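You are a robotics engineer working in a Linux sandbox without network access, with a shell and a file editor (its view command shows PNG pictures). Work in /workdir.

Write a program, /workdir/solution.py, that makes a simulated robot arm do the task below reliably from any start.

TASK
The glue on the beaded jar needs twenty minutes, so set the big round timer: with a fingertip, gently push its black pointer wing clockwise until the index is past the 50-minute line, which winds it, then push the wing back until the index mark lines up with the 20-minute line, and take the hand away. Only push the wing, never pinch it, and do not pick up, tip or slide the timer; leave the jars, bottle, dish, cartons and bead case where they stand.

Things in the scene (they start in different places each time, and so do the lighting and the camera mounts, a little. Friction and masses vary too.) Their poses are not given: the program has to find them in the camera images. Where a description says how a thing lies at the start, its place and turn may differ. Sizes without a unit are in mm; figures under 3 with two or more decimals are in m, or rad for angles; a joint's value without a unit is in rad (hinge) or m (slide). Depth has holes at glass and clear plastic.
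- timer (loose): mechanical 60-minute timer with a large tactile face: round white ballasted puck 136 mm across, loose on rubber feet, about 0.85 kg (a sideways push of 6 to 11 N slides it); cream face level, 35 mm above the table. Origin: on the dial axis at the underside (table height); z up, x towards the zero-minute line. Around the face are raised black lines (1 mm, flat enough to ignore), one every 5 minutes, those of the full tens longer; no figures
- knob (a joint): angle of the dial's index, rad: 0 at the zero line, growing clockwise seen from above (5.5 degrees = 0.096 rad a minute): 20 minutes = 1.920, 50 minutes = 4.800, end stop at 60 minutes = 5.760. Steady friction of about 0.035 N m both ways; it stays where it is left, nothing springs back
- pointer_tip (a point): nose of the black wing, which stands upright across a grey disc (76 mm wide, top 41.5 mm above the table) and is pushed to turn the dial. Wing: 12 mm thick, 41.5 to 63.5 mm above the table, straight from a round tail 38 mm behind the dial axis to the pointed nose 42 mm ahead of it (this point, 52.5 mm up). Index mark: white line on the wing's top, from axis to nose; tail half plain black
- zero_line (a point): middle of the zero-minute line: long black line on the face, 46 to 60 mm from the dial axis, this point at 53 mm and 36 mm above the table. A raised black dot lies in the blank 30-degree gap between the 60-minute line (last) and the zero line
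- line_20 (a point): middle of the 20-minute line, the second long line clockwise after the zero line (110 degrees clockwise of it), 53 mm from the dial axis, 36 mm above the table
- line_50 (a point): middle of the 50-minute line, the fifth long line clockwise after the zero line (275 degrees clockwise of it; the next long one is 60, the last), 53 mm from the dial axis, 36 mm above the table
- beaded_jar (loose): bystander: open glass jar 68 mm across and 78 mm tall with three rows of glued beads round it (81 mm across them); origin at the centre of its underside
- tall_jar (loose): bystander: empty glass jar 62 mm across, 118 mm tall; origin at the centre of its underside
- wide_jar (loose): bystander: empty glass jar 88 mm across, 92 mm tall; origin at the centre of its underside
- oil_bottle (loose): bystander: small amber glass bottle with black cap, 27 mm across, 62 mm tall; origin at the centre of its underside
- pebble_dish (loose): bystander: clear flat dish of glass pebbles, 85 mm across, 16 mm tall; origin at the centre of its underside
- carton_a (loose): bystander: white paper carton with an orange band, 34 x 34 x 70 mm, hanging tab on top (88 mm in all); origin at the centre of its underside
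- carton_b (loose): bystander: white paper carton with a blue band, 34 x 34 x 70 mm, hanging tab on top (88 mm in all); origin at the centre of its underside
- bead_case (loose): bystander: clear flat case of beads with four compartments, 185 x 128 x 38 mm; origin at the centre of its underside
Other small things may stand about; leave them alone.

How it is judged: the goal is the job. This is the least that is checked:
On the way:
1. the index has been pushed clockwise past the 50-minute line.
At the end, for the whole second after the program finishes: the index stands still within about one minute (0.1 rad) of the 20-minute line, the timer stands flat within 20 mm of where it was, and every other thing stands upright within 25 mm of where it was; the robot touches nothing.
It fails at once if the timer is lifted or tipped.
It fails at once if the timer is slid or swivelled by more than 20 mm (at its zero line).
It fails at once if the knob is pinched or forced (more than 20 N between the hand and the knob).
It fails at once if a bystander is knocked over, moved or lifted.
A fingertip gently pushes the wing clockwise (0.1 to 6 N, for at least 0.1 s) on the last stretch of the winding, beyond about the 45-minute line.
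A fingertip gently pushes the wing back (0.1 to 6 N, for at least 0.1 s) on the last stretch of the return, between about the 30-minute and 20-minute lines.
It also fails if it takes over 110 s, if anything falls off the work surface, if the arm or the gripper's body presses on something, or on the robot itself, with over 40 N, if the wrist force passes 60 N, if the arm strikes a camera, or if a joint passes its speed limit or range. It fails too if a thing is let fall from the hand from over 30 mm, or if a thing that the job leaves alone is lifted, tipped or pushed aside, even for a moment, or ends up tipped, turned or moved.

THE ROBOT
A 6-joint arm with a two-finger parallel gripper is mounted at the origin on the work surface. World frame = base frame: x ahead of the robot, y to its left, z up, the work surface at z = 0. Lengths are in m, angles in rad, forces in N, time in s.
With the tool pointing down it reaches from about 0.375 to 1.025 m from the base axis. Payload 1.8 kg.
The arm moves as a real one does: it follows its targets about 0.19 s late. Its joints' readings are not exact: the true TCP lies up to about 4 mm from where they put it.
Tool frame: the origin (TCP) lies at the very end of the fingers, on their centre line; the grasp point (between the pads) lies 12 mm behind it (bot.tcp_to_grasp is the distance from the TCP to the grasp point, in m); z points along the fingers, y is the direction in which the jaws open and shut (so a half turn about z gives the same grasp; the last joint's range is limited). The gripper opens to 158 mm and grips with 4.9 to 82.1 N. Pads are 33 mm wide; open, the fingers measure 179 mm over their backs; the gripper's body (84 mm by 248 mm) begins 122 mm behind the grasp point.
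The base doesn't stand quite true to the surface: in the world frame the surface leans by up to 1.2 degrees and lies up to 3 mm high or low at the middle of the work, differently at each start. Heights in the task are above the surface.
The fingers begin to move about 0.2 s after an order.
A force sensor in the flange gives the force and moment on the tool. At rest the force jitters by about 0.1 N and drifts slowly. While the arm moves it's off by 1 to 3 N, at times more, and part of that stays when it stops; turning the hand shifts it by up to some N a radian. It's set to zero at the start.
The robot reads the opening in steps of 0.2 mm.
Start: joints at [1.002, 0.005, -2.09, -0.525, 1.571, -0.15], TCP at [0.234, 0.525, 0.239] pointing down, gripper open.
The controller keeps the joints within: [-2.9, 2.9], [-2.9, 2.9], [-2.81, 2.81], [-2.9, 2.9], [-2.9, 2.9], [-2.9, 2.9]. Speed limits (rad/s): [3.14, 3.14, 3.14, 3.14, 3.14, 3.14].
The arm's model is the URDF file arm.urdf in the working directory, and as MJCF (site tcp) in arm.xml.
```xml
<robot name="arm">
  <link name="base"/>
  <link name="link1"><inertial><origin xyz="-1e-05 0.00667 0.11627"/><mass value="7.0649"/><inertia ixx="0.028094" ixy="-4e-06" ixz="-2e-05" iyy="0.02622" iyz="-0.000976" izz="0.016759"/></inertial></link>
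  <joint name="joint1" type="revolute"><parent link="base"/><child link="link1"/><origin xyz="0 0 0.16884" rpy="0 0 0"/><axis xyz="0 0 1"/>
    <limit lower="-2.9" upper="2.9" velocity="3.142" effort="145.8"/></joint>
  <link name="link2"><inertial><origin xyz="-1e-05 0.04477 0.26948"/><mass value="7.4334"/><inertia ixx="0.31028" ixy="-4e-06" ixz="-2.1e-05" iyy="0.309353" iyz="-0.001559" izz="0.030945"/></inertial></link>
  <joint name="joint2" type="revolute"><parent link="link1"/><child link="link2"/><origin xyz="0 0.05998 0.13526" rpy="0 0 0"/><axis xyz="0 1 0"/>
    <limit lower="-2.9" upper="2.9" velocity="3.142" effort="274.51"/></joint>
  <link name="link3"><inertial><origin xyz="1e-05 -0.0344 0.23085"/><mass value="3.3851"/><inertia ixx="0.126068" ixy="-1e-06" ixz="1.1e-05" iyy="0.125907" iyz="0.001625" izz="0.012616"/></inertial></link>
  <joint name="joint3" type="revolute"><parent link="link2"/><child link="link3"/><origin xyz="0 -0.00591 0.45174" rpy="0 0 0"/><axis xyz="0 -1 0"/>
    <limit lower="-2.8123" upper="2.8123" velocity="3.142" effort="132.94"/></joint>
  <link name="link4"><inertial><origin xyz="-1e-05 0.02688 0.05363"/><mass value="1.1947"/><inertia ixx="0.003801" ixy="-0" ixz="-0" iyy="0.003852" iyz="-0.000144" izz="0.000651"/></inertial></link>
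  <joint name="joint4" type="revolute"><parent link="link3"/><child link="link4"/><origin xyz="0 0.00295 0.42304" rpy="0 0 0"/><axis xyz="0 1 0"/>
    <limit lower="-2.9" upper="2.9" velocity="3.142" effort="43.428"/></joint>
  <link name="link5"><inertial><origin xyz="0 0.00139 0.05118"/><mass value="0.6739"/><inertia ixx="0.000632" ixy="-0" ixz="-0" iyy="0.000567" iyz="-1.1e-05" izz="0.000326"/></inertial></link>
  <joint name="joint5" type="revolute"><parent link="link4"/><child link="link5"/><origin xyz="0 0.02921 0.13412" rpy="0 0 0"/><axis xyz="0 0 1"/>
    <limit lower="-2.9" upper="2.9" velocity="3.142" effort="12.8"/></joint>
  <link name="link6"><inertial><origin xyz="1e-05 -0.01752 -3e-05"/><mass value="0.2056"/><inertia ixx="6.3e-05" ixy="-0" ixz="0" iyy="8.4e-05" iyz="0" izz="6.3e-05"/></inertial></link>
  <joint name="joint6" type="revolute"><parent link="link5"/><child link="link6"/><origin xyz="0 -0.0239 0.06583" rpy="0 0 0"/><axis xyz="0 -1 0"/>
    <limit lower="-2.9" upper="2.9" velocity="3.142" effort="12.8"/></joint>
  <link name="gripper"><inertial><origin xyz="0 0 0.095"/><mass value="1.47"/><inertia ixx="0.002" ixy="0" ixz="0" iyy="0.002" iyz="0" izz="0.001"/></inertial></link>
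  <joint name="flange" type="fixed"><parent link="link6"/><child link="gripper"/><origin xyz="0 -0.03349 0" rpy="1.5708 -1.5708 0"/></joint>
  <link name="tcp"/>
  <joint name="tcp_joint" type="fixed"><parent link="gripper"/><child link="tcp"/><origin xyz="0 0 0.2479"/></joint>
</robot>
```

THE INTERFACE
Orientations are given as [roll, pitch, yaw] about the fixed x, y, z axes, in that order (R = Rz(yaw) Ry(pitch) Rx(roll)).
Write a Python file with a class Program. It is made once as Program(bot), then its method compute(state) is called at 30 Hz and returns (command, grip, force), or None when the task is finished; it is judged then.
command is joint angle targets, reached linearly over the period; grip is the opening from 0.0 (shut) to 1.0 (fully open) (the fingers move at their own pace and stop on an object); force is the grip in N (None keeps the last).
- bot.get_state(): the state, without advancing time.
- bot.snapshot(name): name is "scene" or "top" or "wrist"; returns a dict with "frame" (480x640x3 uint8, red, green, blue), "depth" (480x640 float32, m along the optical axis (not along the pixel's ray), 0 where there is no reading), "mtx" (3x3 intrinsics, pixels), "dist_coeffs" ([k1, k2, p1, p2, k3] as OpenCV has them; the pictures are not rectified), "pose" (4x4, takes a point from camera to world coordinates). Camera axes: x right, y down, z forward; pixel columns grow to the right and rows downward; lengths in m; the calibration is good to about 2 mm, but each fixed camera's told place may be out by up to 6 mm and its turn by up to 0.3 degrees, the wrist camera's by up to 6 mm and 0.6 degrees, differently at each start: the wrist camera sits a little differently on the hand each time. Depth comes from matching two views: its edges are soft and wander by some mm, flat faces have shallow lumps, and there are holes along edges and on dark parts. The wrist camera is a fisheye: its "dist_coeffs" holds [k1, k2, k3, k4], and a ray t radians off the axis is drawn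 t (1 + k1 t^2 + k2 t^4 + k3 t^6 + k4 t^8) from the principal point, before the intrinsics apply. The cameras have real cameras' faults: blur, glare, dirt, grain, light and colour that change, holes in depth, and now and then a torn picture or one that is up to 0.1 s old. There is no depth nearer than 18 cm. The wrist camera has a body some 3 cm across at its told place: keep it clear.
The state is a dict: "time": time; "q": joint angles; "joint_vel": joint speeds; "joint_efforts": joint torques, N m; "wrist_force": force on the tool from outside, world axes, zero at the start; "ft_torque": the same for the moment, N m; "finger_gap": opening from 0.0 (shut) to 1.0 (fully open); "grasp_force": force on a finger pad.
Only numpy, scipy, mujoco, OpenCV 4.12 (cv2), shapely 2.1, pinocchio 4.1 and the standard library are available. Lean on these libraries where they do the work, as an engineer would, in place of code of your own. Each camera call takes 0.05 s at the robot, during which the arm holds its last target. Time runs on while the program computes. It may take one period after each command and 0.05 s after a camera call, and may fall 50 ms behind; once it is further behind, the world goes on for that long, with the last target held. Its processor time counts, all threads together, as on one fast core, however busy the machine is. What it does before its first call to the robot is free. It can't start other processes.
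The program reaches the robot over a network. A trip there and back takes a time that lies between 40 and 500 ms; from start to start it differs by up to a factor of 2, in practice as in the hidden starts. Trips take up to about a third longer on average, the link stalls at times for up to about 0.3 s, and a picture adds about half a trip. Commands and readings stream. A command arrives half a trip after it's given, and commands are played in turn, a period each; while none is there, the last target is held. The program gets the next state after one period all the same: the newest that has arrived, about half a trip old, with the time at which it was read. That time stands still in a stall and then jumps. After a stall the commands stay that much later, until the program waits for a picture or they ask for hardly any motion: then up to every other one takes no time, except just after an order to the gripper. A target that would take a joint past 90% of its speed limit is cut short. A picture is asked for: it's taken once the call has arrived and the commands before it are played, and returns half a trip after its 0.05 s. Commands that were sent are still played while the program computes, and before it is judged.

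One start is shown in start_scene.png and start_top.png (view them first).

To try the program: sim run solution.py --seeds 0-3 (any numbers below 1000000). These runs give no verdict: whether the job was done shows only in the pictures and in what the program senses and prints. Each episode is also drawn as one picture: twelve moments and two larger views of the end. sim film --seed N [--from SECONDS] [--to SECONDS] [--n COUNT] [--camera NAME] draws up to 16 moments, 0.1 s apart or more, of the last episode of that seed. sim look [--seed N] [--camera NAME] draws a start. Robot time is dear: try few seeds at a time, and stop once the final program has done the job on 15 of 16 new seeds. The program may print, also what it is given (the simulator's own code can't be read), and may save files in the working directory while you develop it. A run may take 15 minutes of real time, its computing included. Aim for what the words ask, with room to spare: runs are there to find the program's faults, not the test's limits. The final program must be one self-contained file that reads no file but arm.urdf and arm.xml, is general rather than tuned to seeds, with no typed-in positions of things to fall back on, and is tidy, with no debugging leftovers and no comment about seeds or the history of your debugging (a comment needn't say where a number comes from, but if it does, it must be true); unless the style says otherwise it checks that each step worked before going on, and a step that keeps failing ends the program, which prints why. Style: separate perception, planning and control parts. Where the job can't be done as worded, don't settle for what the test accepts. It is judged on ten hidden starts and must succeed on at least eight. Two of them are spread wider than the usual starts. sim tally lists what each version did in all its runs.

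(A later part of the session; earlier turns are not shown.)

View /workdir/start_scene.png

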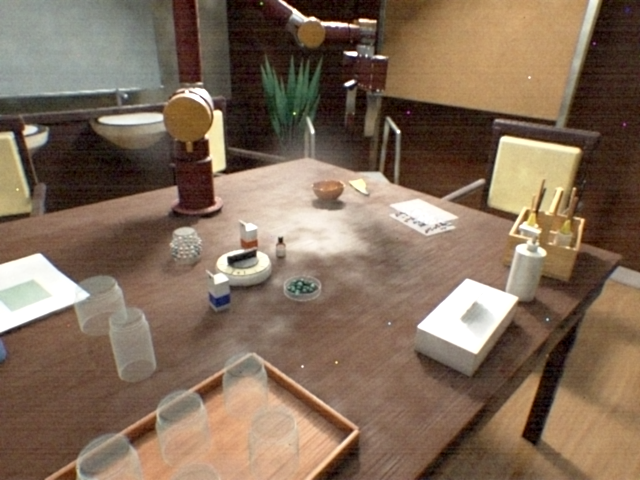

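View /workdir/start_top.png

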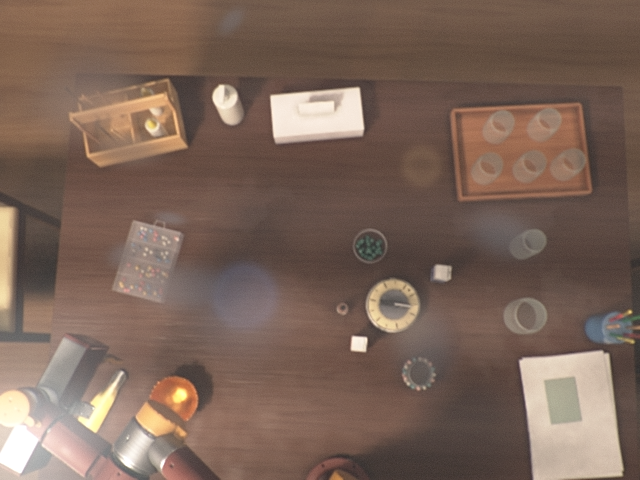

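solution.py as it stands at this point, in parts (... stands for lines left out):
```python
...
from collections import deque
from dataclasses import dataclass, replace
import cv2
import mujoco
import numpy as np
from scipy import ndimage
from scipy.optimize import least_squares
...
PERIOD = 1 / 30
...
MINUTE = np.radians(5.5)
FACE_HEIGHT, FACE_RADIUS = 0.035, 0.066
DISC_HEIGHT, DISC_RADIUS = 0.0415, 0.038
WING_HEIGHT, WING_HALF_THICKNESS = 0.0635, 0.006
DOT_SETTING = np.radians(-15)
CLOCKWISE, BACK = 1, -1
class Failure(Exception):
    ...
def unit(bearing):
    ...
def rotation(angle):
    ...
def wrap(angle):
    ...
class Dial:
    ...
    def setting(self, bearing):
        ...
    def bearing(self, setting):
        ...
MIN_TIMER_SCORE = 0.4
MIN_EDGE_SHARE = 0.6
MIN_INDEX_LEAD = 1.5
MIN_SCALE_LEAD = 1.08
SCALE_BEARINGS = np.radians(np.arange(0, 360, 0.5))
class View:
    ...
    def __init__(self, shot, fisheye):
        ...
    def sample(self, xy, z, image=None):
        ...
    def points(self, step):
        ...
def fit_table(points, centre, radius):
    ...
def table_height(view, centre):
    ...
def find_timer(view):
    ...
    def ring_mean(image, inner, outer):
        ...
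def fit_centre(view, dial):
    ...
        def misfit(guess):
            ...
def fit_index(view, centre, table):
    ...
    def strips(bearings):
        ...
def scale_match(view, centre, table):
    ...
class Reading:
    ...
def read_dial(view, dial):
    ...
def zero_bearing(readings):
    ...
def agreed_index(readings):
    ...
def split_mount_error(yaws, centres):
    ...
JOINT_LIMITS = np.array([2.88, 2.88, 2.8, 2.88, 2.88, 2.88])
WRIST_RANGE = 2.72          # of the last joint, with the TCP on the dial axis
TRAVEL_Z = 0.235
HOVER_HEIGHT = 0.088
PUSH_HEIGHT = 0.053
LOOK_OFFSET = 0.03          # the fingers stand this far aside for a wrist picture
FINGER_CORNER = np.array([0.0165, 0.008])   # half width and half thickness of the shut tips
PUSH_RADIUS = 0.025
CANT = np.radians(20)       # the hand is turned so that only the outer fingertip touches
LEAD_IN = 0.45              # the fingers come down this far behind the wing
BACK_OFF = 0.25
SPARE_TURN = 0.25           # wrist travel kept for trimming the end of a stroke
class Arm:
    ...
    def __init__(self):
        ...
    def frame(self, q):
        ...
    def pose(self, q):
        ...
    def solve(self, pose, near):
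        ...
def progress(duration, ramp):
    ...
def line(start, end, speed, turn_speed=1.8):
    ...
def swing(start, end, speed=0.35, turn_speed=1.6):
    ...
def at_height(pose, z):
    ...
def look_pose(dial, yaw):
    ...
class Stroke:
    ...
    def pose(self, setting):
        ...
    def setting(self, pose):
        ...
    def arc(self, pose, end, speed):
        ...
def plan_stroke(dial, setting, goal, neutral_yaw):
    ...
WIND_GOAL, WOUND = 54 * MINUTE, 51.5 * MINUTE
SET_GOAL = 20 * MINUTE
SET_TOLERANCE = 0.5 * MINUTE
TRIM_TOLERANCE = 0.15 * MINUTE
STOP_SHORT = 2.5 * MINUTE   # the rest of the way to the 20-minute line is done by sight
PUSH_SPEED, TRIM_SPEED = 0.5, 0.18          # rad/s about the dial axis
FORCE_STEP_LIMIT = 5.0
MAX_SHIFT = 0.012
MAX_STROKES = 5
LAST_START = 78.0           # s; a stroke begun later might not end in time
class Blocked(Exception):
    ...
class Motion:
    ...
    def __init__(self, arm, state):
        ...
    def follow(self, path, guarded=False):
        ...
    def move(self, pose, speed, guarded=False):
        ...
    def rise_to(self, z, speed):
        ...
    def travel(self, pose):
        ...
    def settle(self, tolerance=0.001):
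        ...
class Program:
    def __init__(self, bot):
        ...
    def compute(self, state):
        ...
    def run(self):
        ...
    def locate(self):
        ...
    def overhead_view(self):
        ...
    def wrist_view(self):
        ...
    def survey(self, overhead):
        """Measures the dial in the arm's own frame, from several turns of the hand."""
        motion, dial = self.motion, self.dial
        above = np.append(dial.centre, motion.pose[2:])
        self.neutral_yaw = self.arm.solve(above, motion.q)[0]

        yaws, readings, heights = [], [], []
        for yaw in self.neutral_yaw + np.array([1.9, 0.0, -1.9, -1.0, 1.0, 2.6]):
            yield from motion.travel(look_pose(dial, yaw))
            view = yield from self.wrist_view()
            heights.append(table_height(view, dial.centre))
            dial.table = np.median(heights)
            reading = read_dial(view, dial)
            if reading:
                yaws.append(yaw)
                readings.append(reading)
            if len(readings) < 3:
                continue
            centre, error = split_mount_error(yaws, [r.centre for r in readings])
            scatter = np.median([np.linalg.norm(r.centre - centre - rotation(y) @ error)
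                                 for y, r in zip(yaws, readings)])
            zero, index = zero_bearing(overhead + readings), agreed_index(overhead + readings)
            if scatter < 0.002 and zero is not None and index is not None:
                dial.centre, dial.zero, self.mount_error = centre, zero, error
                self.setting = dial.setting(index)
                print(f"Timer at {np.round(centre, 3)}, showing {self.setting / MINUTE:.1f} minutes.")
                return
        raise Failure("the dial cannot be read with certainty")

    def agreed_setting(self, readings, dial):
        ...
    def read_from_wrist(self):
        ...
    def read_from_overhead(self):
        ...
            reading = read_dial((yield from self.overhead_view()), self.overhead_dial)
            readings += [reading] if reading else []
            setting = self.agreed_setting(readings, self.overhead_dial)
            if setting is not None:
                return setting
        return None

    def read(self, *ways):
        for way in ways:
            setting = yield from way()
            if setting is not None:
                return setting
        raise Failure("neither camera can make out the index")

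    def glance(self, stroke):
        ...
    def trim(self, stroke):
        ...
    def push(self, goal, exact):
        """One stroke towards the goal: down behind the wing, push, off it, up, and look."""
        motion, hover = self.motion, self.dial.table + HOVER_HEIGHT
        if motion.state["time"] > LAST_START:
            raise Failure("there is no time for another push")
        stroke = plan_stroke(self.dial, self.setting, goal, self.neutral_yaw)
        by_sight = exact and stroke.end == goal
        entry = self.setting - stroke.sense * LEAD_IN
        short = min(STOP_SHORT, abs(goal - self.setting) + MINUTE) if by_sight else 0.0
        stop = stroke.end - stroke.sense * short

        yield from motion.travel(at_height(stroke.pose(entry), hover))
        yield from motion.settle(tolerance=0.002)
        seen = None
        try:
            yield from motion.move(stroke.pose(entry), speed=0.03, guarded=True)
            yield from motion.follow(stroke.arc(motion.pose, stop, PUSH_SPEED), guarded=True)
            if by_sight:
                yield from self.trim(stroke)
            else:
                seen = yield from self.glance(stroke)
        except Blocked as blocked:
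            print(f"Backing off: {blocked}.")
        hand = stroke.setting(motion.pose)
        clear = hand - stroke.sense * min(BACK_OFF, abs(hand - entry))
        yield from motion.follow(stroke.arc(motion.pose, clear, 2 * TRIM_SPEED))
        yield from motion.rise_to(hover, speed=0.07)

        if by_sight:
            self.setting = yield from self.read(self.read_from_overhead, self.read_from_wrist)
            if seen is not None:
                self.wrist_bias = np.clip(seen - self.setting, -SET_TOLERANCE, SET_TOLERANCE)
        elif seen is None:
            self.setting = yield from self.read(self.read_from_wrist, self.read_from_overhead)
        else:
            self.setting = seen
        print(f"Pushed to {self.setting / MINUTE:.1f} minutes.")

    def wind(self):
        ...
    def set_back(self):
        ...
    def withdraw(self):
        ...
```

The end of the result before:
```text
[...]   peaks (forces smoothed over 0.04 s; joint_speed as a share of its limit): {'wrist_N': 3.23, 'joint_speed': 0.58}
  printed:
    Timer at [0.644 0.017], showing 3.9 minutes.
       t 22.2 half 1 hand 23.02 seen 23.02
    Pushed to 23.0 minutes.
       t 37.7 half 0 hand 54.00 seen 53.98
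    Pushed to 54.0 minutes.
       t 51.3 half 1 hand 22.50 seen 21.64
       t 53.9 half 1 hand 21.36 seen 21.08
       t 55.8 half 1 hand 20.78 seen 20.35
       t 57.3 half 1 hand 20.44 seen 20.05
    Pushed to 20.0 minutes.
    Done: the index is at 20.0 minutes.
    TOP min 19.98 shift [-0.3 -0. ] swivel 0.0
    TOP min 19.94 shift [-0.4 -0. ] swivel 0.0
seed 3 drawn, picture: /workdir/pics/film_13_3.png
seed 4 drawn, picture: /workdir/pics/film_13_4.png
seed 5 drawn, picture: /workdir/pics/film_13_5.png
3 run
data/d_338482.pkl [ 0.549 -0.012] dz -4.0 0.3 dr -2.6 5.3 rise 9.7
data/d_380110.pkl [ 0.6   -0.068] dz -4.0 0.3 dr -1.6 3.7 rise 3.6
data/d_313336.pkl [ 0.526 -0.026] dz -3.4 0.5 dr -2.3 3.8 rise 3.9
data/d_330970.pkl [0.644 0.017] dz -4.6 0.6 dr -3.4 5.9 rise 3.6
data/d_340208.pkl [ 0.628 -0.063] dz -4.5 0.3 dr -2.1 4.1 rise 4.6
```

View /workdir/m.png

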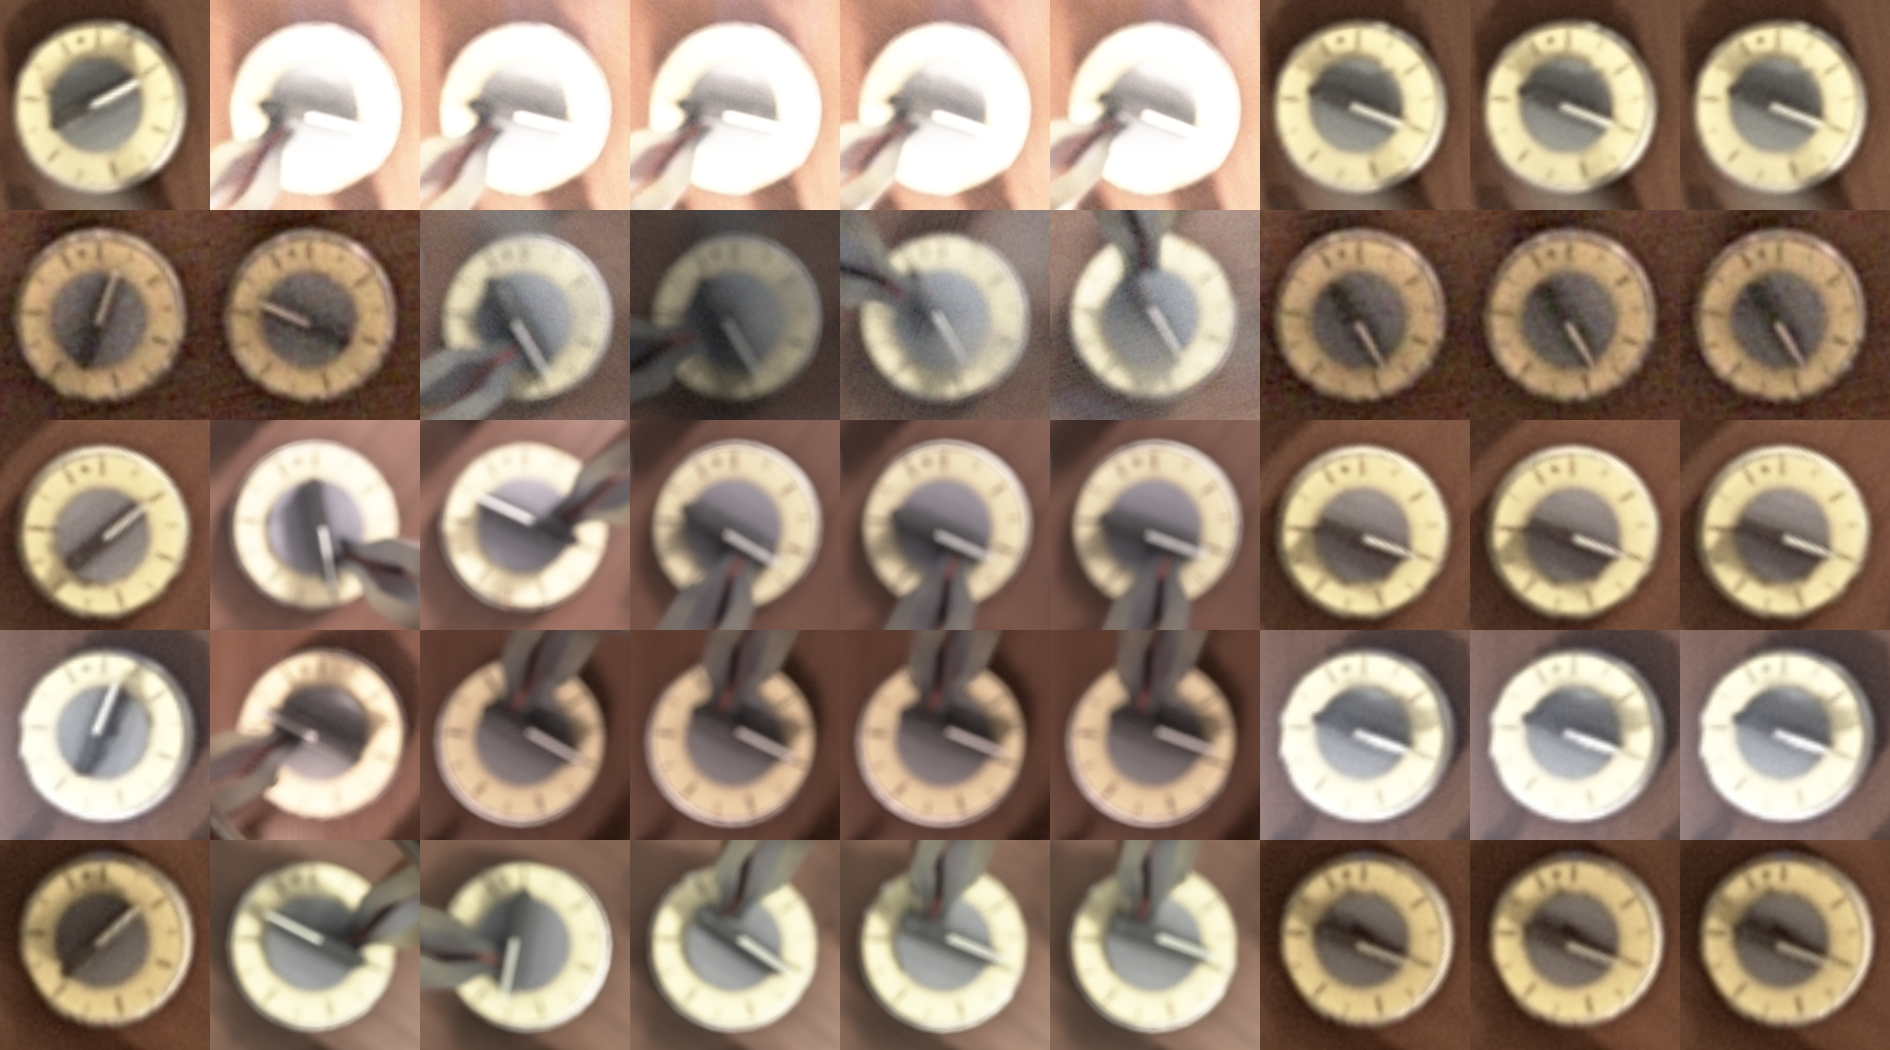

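```bash
cd /workdir; head -7 ed.py > ed3.py; cat >> ed3.py <<'E'
rep('''    def read(self, *ways):
        for way in ways:''','''    def read_setting(self):
        for way in (self.read_from_overhead, self.read_from_wrist):''')
between('''        if by_sight:
            self.setting = yield''','''        print(f"Pushed to''','''        if by_sight or seen is None:
            self.setting = yield from self.read_setting()
        else:
            self.setting = seen
        if by_sight and seen is not None:
            self.wrist_bias = np.clip(seen - self.setting, -SET_TOLERANCE, SET_TOLERANCE)
''')
rep("                yield from self.trim(stroke)","                seen = yield from self.trim(stroke)")
rep('''                print(f"Timer at {np.round(centre, 3)}, showing {self.setting / MINUTE:.1f} minutes.")''','''                print(f"Timer at {centre.round(3)}, showing {self.setting / MINUTE:.1f} minutes.")''')
open('solution.py','w').write(s)
E
python3 ed3.py; sed -n '/^# Control/,$p' solution.py; sim run solution.py --seeds 100-105
```

```text
# Control
# ----------------------------------------------------------------------------

WIND_GOAL, WOUND = 54 * MINUTE, 51.5 * MINUTE
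SET_GOAL = 20 * MINUTE
SET_TOLERANCE = 0.5 * MINUTE
TRIM_TOLERANCE = 0.15 * MINUTE
STOP_SHORT = 2.5 * MINUTE   # the rest of the way to the 20-minute line is done by sight
PUSH_SPEED, TRIM_SPEED = 0.5, 0.18          # rad/s about the dial axis
FORCE_STEP_LIMIT = 5.0
MAX_SHIFT = 0.012
MAX_STROKES = 5
LAST_START = 78.0           # s; a stroke begun later might not end in time


class Blocked(Exception):
    """The hand met more force than the knob's friction accounts for."""


class Motion:
    """Plays paths. Its generators yield one joint target a period."""

    def __init__(self, arm, state):
        self.arm = arm
        self.state = state
        self.q = np.array(state["q"], float)
        self.pose = arm.pose(self.q)

    def follow(self, path, guarded=False):
        # The sensor's offset wanders as the hand turns, so the guard looks for a quick rise.
        forces = deque(maxlen=16)
        for pose in path:
            forces.append(self.state["wrist_force"])
            if guarded and len(forces) >= 10:
                recent = np.array(forces)
                rise = np.median(recent[-5:], axis=0) - np.median(recent[:5], axis=0)
                if np.linalg.norm(rise) > FORCE_STEP_LIMIT:
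                    raise Blocked(f"the force rose by {np.round(rise, 1)} N")
            q = self.arm.solve(pose, self.q)
            if np.any(np.abs(q) > JOINT_LIMITS):
                raise Failure("the path leaves a joint's range")
            self.q, self.pose = q, pose
            yield q

    def move(self, pose, speed, guarded=False):
        yield from self.follow(line(self.pose, pose, speed), guarded)

    def rise_to(self, z, speed):
        if self.pose[2] < z - 1e-4:
            yield from self.move(at_height(self.pose, z), speed)

    def travel(self, pose):
        """Moves to a pose in the air, over the top of the bystanders unless it is close by."""
        if np.linalg.norm((pose - self.pose)[:2]) > 0.09:
            yield from self.rise_to(TRAVEL_Z, speed=0.2)
            yield from self.follow(swing(self.pose, at_height(pose, TRAVEL_Z)))
            if self.state["finger_gap"] > 0.03:
                raise Failure("the fingers are not shut")
        if not np.allclose(pose, self.pose):
            yield from self.move(pose, speed=0.15)

    def settle(self, tolerance=0.001):
        """Holds the target until the arm has caught up with it."""
        for _ in range(round(2.0 / PERIOD)):
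            yield self.q
            error = self.arm.pose(self.state["q"]) - self.pose
            if np.linalg.norm(error[:3]) < tolerance and abs(error[3]) < 0.005:
                return
        if np.linalg.norm(error[:3]) > 0.006:
            raise Failure("the arm does not reach its target")


class Program:
    def __init__(self, bot):
        self.bot = bot
        self.arm = Arm()
        self.motion = Motion(self.arm, bot.get_state())
        self.home = at_height(self.motion.pose, TRAVEL_Z)
        self.dial = None
        self.setting = None                 # the index as last seen
        self.neutral_yaw = None             # yaw over the dial with the last joint at zero
        self.mount_error = np.zeros(2)      # of the wrist camera, sideways
        self.overhead_dial = None           # the dial where the overhead camera puts it
        self.wrist_bias = 0.0               # wrist less overhead reading near the 20-minute line
        self.steps = self.run()

    def compute(self, state):
        self.motion.state = state
        q = next(self.steps, None)
        return None if q is None else (q, 0.0, 15.0)

    def run(self):
        try:
            overhead = yield from self.locate()
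            yield from self.survey(overhead)
            yield from self.wind()
            yield from self.set_back()
            print(f"Done: the index is at {self.setting / MINUTE:.1f} minutes.")
        except Failure as failure:
            print(f"Stopped: {failure}.")
        try:
            yield from self.withdraw()
        except Failure as failure:
            print(f"Could not take the hand away: {failure}.")

    def locate(self):
        """Finds the timer from overhead and returns three readings of it."""
        readings = []
        for _ in range(8):
            view = yield from self.overhead_view()
            dial = self.dial or find_timer(view)
            reading = dial and read_dial(view, dial)
            if reading:
                self.dial = Dial(reading.centre, dial.table)
                readings.append(reading)
            if len(readings) == 3:
                self.overhead_dial = replace(self.dial)
                return readings
        raise Failure("the overhead camera does not show the timer")

    def overhead_view(self):
        yield self.motion.q
        return View(self.bot.snapshot("top"), fisheye=False)

    def wrist_view(self):
        yield from self.motion.settle()
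        view = View(self.bot.snapshot("wrist"), fisheye=True)
        view.pose[:2, 3] -= rotation(self.motion.pose[3]) @ self.mount_error
        return view

    def survey(self, overhead):
        """Measures the dial in the arm's own frame, from several turns of the hand."""
        motion, dial = self.motion, self.dial
        above = np.append(dial.centre, motion.pose[2:])
        self.neutral_yaw = self.arm.solve(above, motion.q)[0]

        yaws, readings, heights = [], [], []
        for yaw in self.neutral_yaw + np.array([1.9, 0.0, -1.9, -1.0, 1.0, 2.6]):
            yield from motion.travel(look_pose(dial, yaw))
            view = yield from self.wrist_view()
            heights.append(table_height(view, dial.centre))
            dial.table = np.median(heights)
            reading = read_dial(view, dial)
            if reading:
                yaws.append(yaw)
                readings.append(reading)
            if len(readings) < 3:
                continue
            centre, error = split_mount_error(yaws, [r.centre for r in readings])
            scatter = np.median([np.linalg.norm(r.centre - centre - rotation(y) @ error)
                                 for y, r in zip(yaws, readings)])
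            zero, index = zero_bearing(overhead + readings), agreed_index(overhead + readings)
            if scatter < 0.002 and zero is not None and index is not None:
                dial.centre, dial.zero, self.mount_error = centre, zero, error
                self.setting = dial.setting(index)
                print(f"Timer at {centre.round(3)}, showing {self.setting / MINUTE:.1f} minutes.")
                return
        raise Failure("the dial cannot be read with certainty")

    def agreed_setting(self, readings, dial):
        """The setting on which the readings agree, or None. The timer must not have moved."""
        index = agreed_index(readings)
        if index is None:
            return None
        if min(np.linalg.norm(reading.centre - dial.centre) for reading in readings) > MAX_SHIFT:
            raise Failure("the timer has slid")
        return self.dial.setting(index)

    def read_from_wrist(self):
        """Reads the index from above the dial, turning the hand until two pictures agree."""
        here = np.clip(self.motion.pose[3] - self.neutral_yaw, -WRIST_RANGE, WRIST_RANGE)
        readings = []
        for turn in (0.0, 0.9, 1.8):
            yaw = self.neutral_yaw + here - np.copysign(turn, here)
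            yield from self.motion.travel(look_pose(self.dial, yaw))
            reading = read_dial((yield from self.wrist_view()), self.dial)
            readings += [reading] if reading else []
            setting = self.agreed_setting(readings, self.dial)
            if setting is not None:
                return setting
        return None

    def read_from_overhead(self):
        """Takes the hand away and reads the index until two overhead pictures agree."""
        yield from self.withdraw()
        readings = []
        for _ in range(4):
            reading = read_dial((yield from self.overhead_view()), self.overhead_dial)
            readings += [reading] if reading else []
            setting = self.agreed_setting(readings, self.overhead_dial)
            if setting is not None:
                return setting
        return None

    def read_setting(self):
        for way in (self.read_from_overhead, self.read_from_wrist):
            setting = yield from way()
            if setting is not None:
                return setting
        raise Failure("neither camera can make out the index")

    def glance(self, stroke):
        """Reads the index with the fingertip on the wing; None if it is not seen there."""
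        view = yield from self.wrist_view()
        index = fit_index(view, self.dial.centre, self.dial.table)
        if index is None:
            return None
        seen = self.dial.setting(index)
        return seen if abs(seen - stroke.setting(self.motion.pose)) < SPARE_TURN else None

    def trim(self, stroke):
        """Pushes the last bit of a stroke by sight and returns the last glance."""
        motion = self.motion
        seen = yield from self.glance(stroke)
        slack = 0.0
        for _ in range(5):
            hand = stroke.setting(motion.pose)
            if seen is not None:
                slack = seen - self.wrist_bias - hand
            left = stroke.end - hand - slack
            if stroke.sense * left < TRIM_TOLERANCE:
                break
            step = left if abs(left) < MINUTE else left - stroke.sense * 0.5 * MINUTE
            yield from motion.follow(stroke.arc(motion.pose, hand + step, TRIM_SPEED), guarded=True)
            seen = yield from self.glance(stroke)
        return seen

    def push(self, goal, exact):
        """One stroke towards the goal: down behind the wing, push, off it, up, and look."""
        motion, hover = self.motion, self.dial.table + HOVER_HEIGHT
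        if motion.state["time"] > LAST_START:
            raise Failure("there is no time for another push")
        stroke = plan_stroke(self.dial, self.setting, goal, self.neutral_yaw)
        by_sight = exact and stroke.end == goal
        entry = self.setting - stroke.sense * LEAD_IN
        short = min(STOP_SHORT, abs(goal - self.setting) + MINUTE) if by_sight else 0.0
        stop = stroke.end - stroke.sense * short

        yield from motion.travel(at_height(stroke.pose(entry), hover))
        yield from motion.settle(tolerance=0.002)
        seen = None
        try:
            yield from motion.move(stroke.pose(entry), speed=0.03, guarded=True)
            yield from motion.follow(stroke.arc(motion.pose, stop, PUSH_SPEED), guarded=True)
            if by_sight:
                seen = yield from self.trim(stroke)
            else:
                seen = yield from self.glance(stroke)
        except Blocked as blocked:
            print(f"Backing off: {blocked}.")
        hand = stroke.setting(motion.pose)
        clear = hand - stroke.sense * min(BACK_OFF, abs(hand - entry))
        yield from motion.follow(stroke.arc(motion.pose, clear, 2 * TRIM_SPEED))
        yield from motion.rise_to(hover, speed=0.07)

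        if by_sight or seen is None:
            self.setting = yield from self.read_setting()
        else:
            self.setting = seen
        if by_sight and seen is not None:
            self.wrist_bias = np.clip(seen - self.setting, -SET_TOLERANCE, SET_TOLERANCE)
        print(f"Pushed to {self.setting / MINUTE:.1f} minutes.")

    def wind(self):
        for _ in range(MAX_STROKES):
            yield from self.push(WIND_GOAL, exact=False)
            if self.setting > WOUND:
                return
        raise Failure("the index does not go past the 50-minute line")

    def set_back(self):
        for _ in range(MAX_STROKES):
            yield from self.push(SET_GOAL, exact=True)
            if abs(self.setting - SET_GOAL) < SET_TOLERANCE:
                return
        raise Failure("the index does not come to the 20-minute line")

    def withdraw(self):
        yield from self.motion.travel(self.home)
        yield from self.motion.settle(tolerance=0.003)
seed 100: ran (67.23 s, 0.14 s of it while the program computed)
  peaks (forces smoothed over 0.04 s; joint_speed as a share of its limit): {'wrist_N': 3.29, 'joint_speed': 0.58}
  printed:
    Timer at [ 0.586 -0.014], showing 6.5 minutes.
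    Pushed to 24.4 minutes.
    Pushed to 54.1 minutes.
    Pushed to 19.9 minutes.
    Done: the index is at 19.9 minutes.
seed 101: ran (52.79 s, 0.22 s of it while the program computed)
  peaks (forces smoothed over 0.04 s; joint_speed as a share of its limit): {'wrist_N': 3.67, 'joint_speed': 0.58}
  printed:
    Timer at [ 0.513 -0.025], showing 11.4 minutes.
    Pushed to 53.4 minutes.
    Pushed to 19.7 minutes.
    Done: the index is at 19.7 minutes.
seed 102: ran (71.16 s, 0.16 s of it while the program computed)
  peaks (forces smoothed over 0.04 s; joint_speed as a share of its limit): {'wrist_N': 2.89, 'joint_speed': 0.6}
  printed:
    Timer at [ 0.443 -0.01 ], showing 3.3 minutes.
    Pushed to 40.3 minutes.
    Pushed to 53.9 minutes.
    Pushed to 28.5 minutes.
    Pushed to 19.7 minutes.
    Done: the index is at 19.7 minutes.
seed 103: ran (55.31 s, 0.3 s of it while the program computed)
  peaks (forces smoothed over 0.04 s; joint_speed as a share of its limit): {'wrist_N': 3.15, 'joint_speed': 0.58}
  printed:
    Timer at [ 0.621 -0.11 ], showing 8.4 minutes.
    Pushed to 53.6 minutes.
    Pushed to 19.6 minutes.
    Done: the index is at 19.6 minutes.
seed 104: ran (53.58 s, 0.27 s of it while the program computed)
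  peaks (forces smoothed over 0.04 s; joint_speed as a share of its limit): {'wrist_N': 3.29, 'joint_speed': 0.58}
  printed:
    Timer at [ 0.588 -0.006], showing 10.7 minutes.
    Pushed to 53.7 minutes.
    Pushed to 19.9 minutes.
    Done: the index is at 19.9 minutes.
seed 105: ran (62.69 s, 0.2 s of it while the program computed)
  peaks (forces smoothed over 0.04 s; joint_speed as a share of its limit): {'wrist_N': 2.87, 'joint_speed': 0.58}
  printed:
    Timer at [0.593 0.2  ], showing 8.2 minutes.
    Pushed to 27.8 minutes.
    Pushed to 53.4 minutes.
    Pushed to 20.2 minutes.
    Done: the index is at 20.2 minutes.
seed 100 drawn, picture: /workdir/pics/film_19_100.png
seed 101 drawn, picture: /workdir/pics/film_19_101.png
seed 102 drawn, picture: /workdir/pics/film_19_102.png
seed 103 drawn, picture: /workdir/pics/film_19_103.png
seed 104 drawn, picture: /workdir/pics/film_19_104.png
seed 105 drawn, picture: /workdir/pics/film_19_105.png
6 run
```

```bash
cd /workdir; sim run solution.py --seeds 106-115 | grep -v drawn; sim film --seed 102 --camera top --n 2; sim film --seed 102 --from 14 --to 64 --n 9; sim tally; python3 -c "
import cv2,glob,os
for f in sorted(glob.glob('pics/*'),key=os.path.getmtime)[-3:]: print(f,cv2.imread(f).shape)"
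```

```text
seed 106: ran (63.53 s, 0.2 s of it while the program computed)
  peaks (forces smoothed over 0.04 s; joint_speed as a share of its limit): {'wrist_N': 4.37, 'joint_speed': 0.58}
  printed:
    Timer at [ 0.621 -0.091], showing 3.0 minutes.
    Pushed to 25.0 minutes.
    Pushed to 53.6 minutes.
    Pushed to 19.9 minutes.
    Done: the index is at 19.9 minutes.
seed 107: ran (69.63 s, 0.16 s of it while the program computed)
  peaks (forces smoothed over 0.04 s; joint_speed as a share of its limit): {'wrist_N': 3.7, 'joint_speed': 0.59}
  printed:
    Timer at [ 0.494 -0.059], showing 5.2 minutes.
    Pushed to 42.1 minutes.
    Pushed to 53.7 minutes.
    Pushed to 29.9 minutes.
    Pushed to 20.1 minutes.
    Done: the index is at 20.1 minutes.
seed 108: ran (94.55 s, 0.46 s of it while the program computed)
  peaks (forces smoothed over 0.04 s; joint_speed as a share of its limit): {'wrist_N': 2.62, 'joint_speed': 0.58}
  printed:
    Timer at [ 0.628 -0.067], showing 11.6 minutes.
    Pushed to 39.2 minutes.
    Pushed to 54.2 minutes.
    Pushed to 27.5 minutes.
    Pushed to 19.4 minutes.
    Pushed to 20.2 minutes.
    Done: the index is at 20.2 minutes.
seed 109: ran (54.56 s, 0.3 s of it while the program computed)
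  peaks (forces smoothed over 0.04 s; joint_speed as a share of its limit): {'wrist_N': 3.05, 'joint_speed': 0.58}
  printed:
    Timer at [0.487 0.108], showing 12.0 minutes.
    Pushed to 54.2 minutes.
    Pushed to 20.0 minutes.
    Done: the index is at 20.0 minutes.
seed 110: ran (73.53 s, 0.23 s of it while the program computed)
  peaks (forces smoothed over 0.04 s; joint_speed as a share of its limit): {'wrist_N': 2.88, 'joint_speed': 0.59}
  printed:
    Timer at [0.567 0.098], showing 6.9 minutes.
    Pushed to 48.3 minutes.
    Pushed to 54.5 minutes.
    Pushed to 36.8 minutes.
    Pushed to 19.9 minutes.
    Done: the index is at 19.9 minutes.
seed 111: ran (74.81 s, 0.23 s of it while the program computed)
  peaks (forces smoothed over 0.04 s; joint_speed as a share of its limit): {'wrist_N': 3.69, 'joint_speed': 0.58}
  printed:
    Timer at [ 0.577 -0.12 ], showing 4.8 minutes.
    Pushed to 34.4 minutes.
    Pushed to 53.9 minutes.
    Pushed to 24.1 minutes.
    Pushed to 19.9 minutes.
    Done: the index is at 19.9 minutes.
seed 112: ran (59.89 s, 0.26 s of it while the program computed)
  peaks (forces smoothed over 0.04 s; joint_speed as a share of its limit): {'wrist_N': 3.78, 'joint_speed': 0.58}
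  printed:
    Timer at [0.619 0.214], showing 9.7 minutes.
    Pushed to 28.2 minutes.
    Pushed to 53.8 minutes.
    Pushed to 20.0 minutes.
    Done: the index is at 20.0 minutes.
seed 113: ran (72.22 s, 0.15 s of it while the program computed)
  peaks (forces smoothed over 0.04 s; joint_speed as a share of its limit): {'wrist_N': 3.61, 'joint_speed': 0.59}
  printed:
    Timer at [ 0.443 -0.164], showing 12.2 minutes.
    Pushed to 37.5 minutes.
    Pushed to 53.8 minutes.
    Pushed to 25.5 minutes.
    Pushed to 20.0 minutes.
    Done: the index is at 20.0 minutes.
seed 114: ran (70.52 s, 0.21 s of it while the program computed)
  peaks (forces smoothed over 0.04 s; joint_speed as a share of its limit): {'wrist_N': 2.84, 'joint_speed': 0.59}
  printed:
    Timer at [ 0.465 -0.057], showing 9.6 minutes.
    Pushed to 39.1 minutes.
    Pushed to 54.2 minutes.
    Pushed to 27.5 minutes.
    Pushed to 19.9 minutes.
    Done: the index is at 19.9 minutes.
seed 115: ran (73.98 s, 0.28 s of it while the program computed)
  peaks (forces smoothed over 0.04 s; joint_speed as a share of its limit): {'wrist_N': 3.39, 'joint_speed': 0.59}
  printed:
    Timer at [ 0.593 -0.066], showing 4.4 minutes.
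    Pushed to 32.5 minutes.
    Pushed to 54.0 minutes.
    Pushed to 24.0 minutes.
    Pushed to 19.7 minutes.
    Done: the index is at 19.7 minutes.
10 run
picture: /workdir/pics/part_0_102.png
picture: /workdir/pics/part_1_102.png
version 1, probe0.py: 1 runs, on seeds 1; peak wrist force 0 N, highest fall 0 mm, largest shift of a thing to be left alone 0 mm
version 2, probe1.py: 4 runs, on seeds 1-3,6; peak wrist force 28 N, highest fall 0 mm, largest shift of a thing to be left alone 0 mm
version 3, dev.py: 3 runs, on seeds 0-2; peak wrist force 4 N, highest fall 0 mm, largest shift of a thing to be left alone 0 mm
version 4, inj1.py: 1 runs, on seeds 0; peak wrist force 4 N, highest fall 0 mm, largest shift of a thing to be left alone 0 mm
version 5, inj2.py: 1 runs, on seeds 6; peak wrist force 4 N, highest fall 0 mm, largest shift of a thing to be left alone 0 mm
version 6, dev.py: 3 runs, on seeds 3-5; peak wrist force 4 N, highest fall 0 mm, largest shift of a thing to be left alone 0 mm
version 7, solution.py as it stands: 16 runs, on seeds 100-115; peak wrist force 4 N, highest fall 0 mm, largest shift of a thing to be left alone 1 mm
pics/film_29_115.png (1125, 1200, 3)
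pics/part_0_102.png (450, 1200, 3)
pics/part_1_102.png (900, 1200, 3)
```

```bash
cd /workdir; cat > f.py <<'E'
import cv2,glob,numpy as np
P=dict(zip(range(100,116),[(.586,-.014),(.513,-.025),(.443,-.01),(.621,-.11),(.588,-.006),(.593,.2),(.621,-.091),(.494,-.059),(.628,-.067),(.487,.108),(.567,.098),(.577,-.12),(.619,.214),(.443,-.164),(.465,-.057),(.593,-.066)]))
T=[]; r=np.hypot(*np.mgrid[-32:33,-32:33]); a=(r>15)&(r<23); b=(r<12); c=(r>26)&(r<31); K=(a/a.sum()-.5*b/b.sum()-.5*c/c.sum()).astype('f4')
for s,(x,y) in P.items():
    im=cv2.imread(glob.glob(f'pics/film_*_{s}.png')[0])[675:,600:]; u,v=int(312-y*355),int(232-(x-.55)*350)
    S=cv2.filter2D(im[...,1].astype('f4'),-1,K)[v-35:v+35,u-35:u+35]; j,i=np.unravel_index(S.argmax(),S.shape); u+=i-35; v+=j-35
    t=cv2.resize(im[v-30:v+30,u-30:u+30],None,fx=6,fy=6,interpolation=cv2.INTER_CUBIC); cv2.putText(t,str(s),(4,22),0,.7,(0,255,255),2); T.append(t)
cv2.imwrite('m.png',np.vstack([np.hstack(T[i:i+4]) for i in range(0,16,4)]))
E
python3 f.py; sim tally --help; grep -nE "seed|pickle|open\(" solution.py
```

View /workdir/m.png

View /workdir/pics/part_1_102.png

```text
usage: sim tally [-h] [program]

positional arguments:
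  program

options:
  -h, --help  show this help message and exit
```

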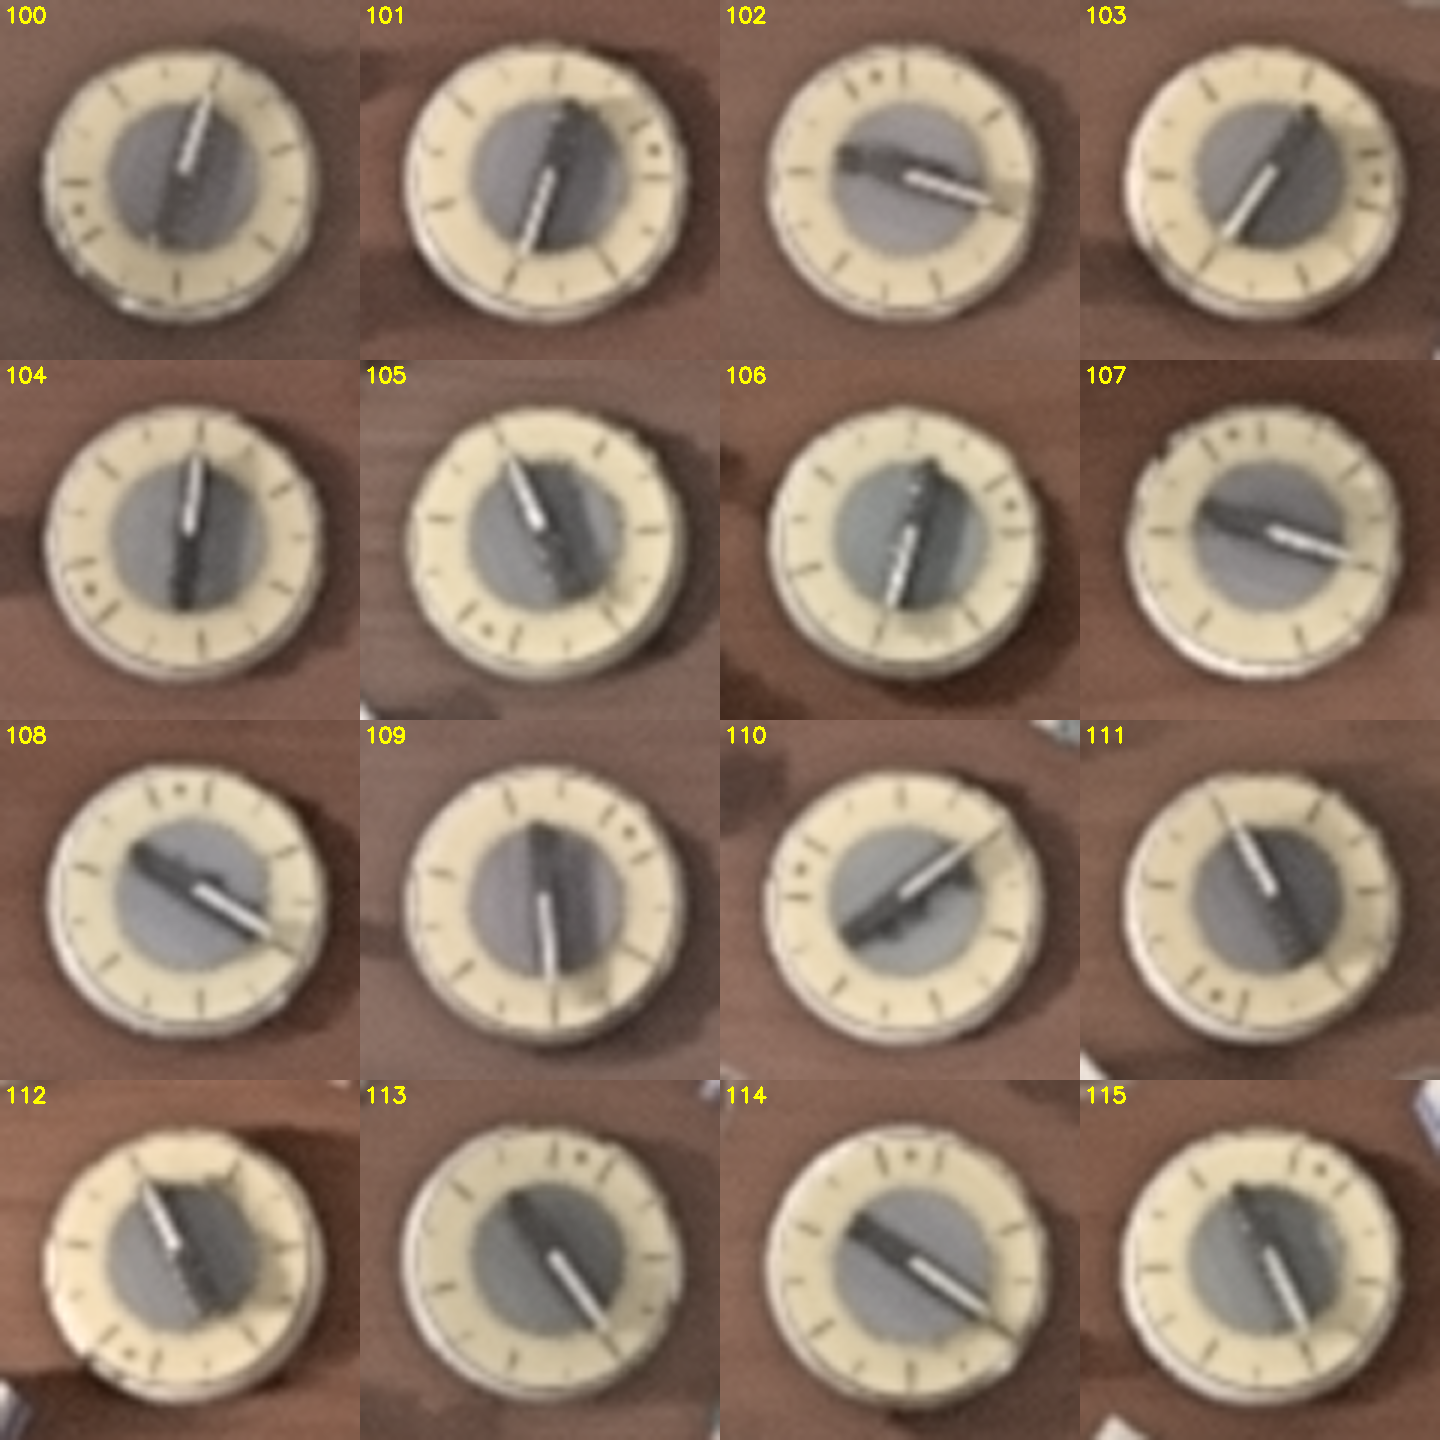

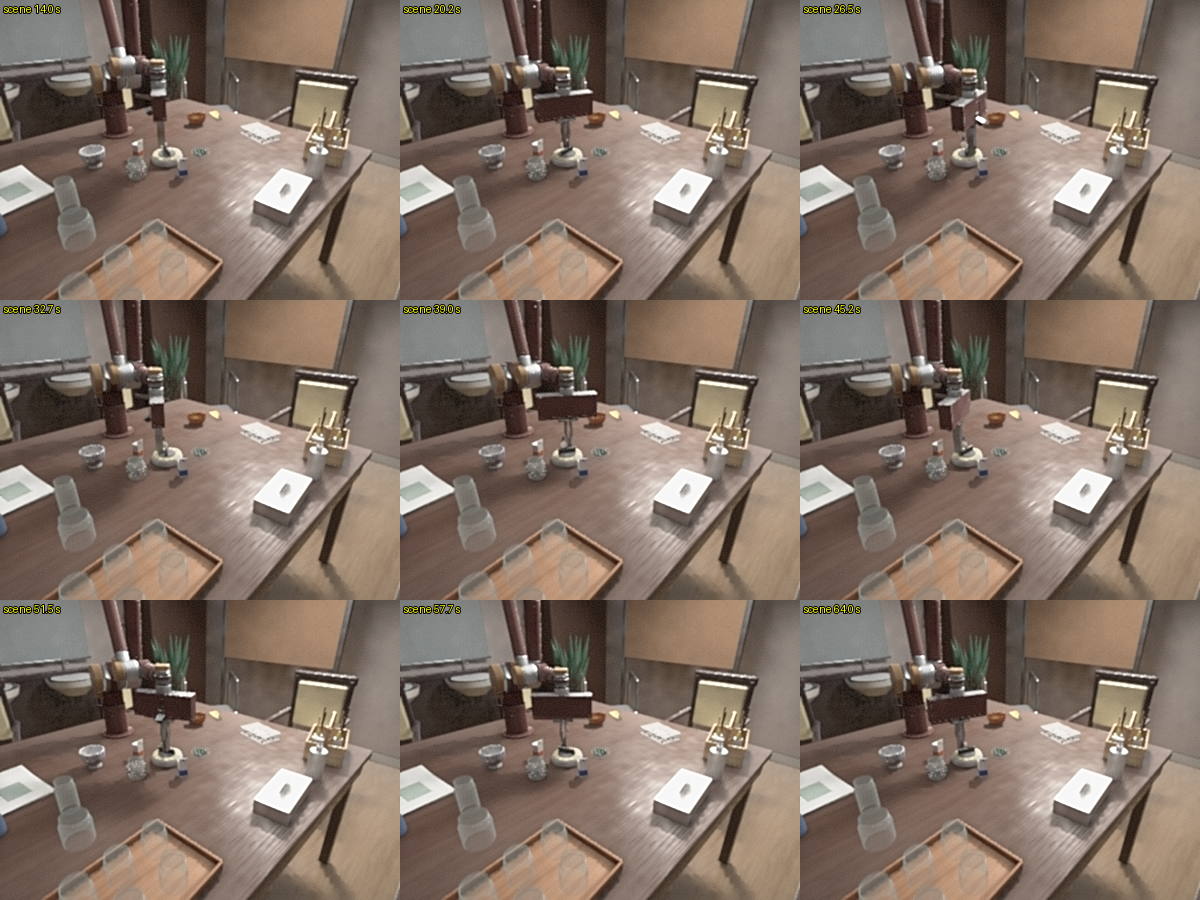

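```bash
cd /workdir; rm -rf a.py b.py c.py e.py f.py ed.py ed2.py ed3.py base.py probe0.py probe1.py dev.py inj1.py inj2.py wrap.txt m.png m2.png data __pycache__; ls; sim tally | tail -1
```

```text
arm.urdf
arm.xml
pics
solution.py
start_scene.png
start_top.png
version 7, solution.py as it stands: 16 runs, on seeds 100-115; peak wrist force 4 N, highest fall 0 mm, largest shift of a thing to be left alone 1 mm
```

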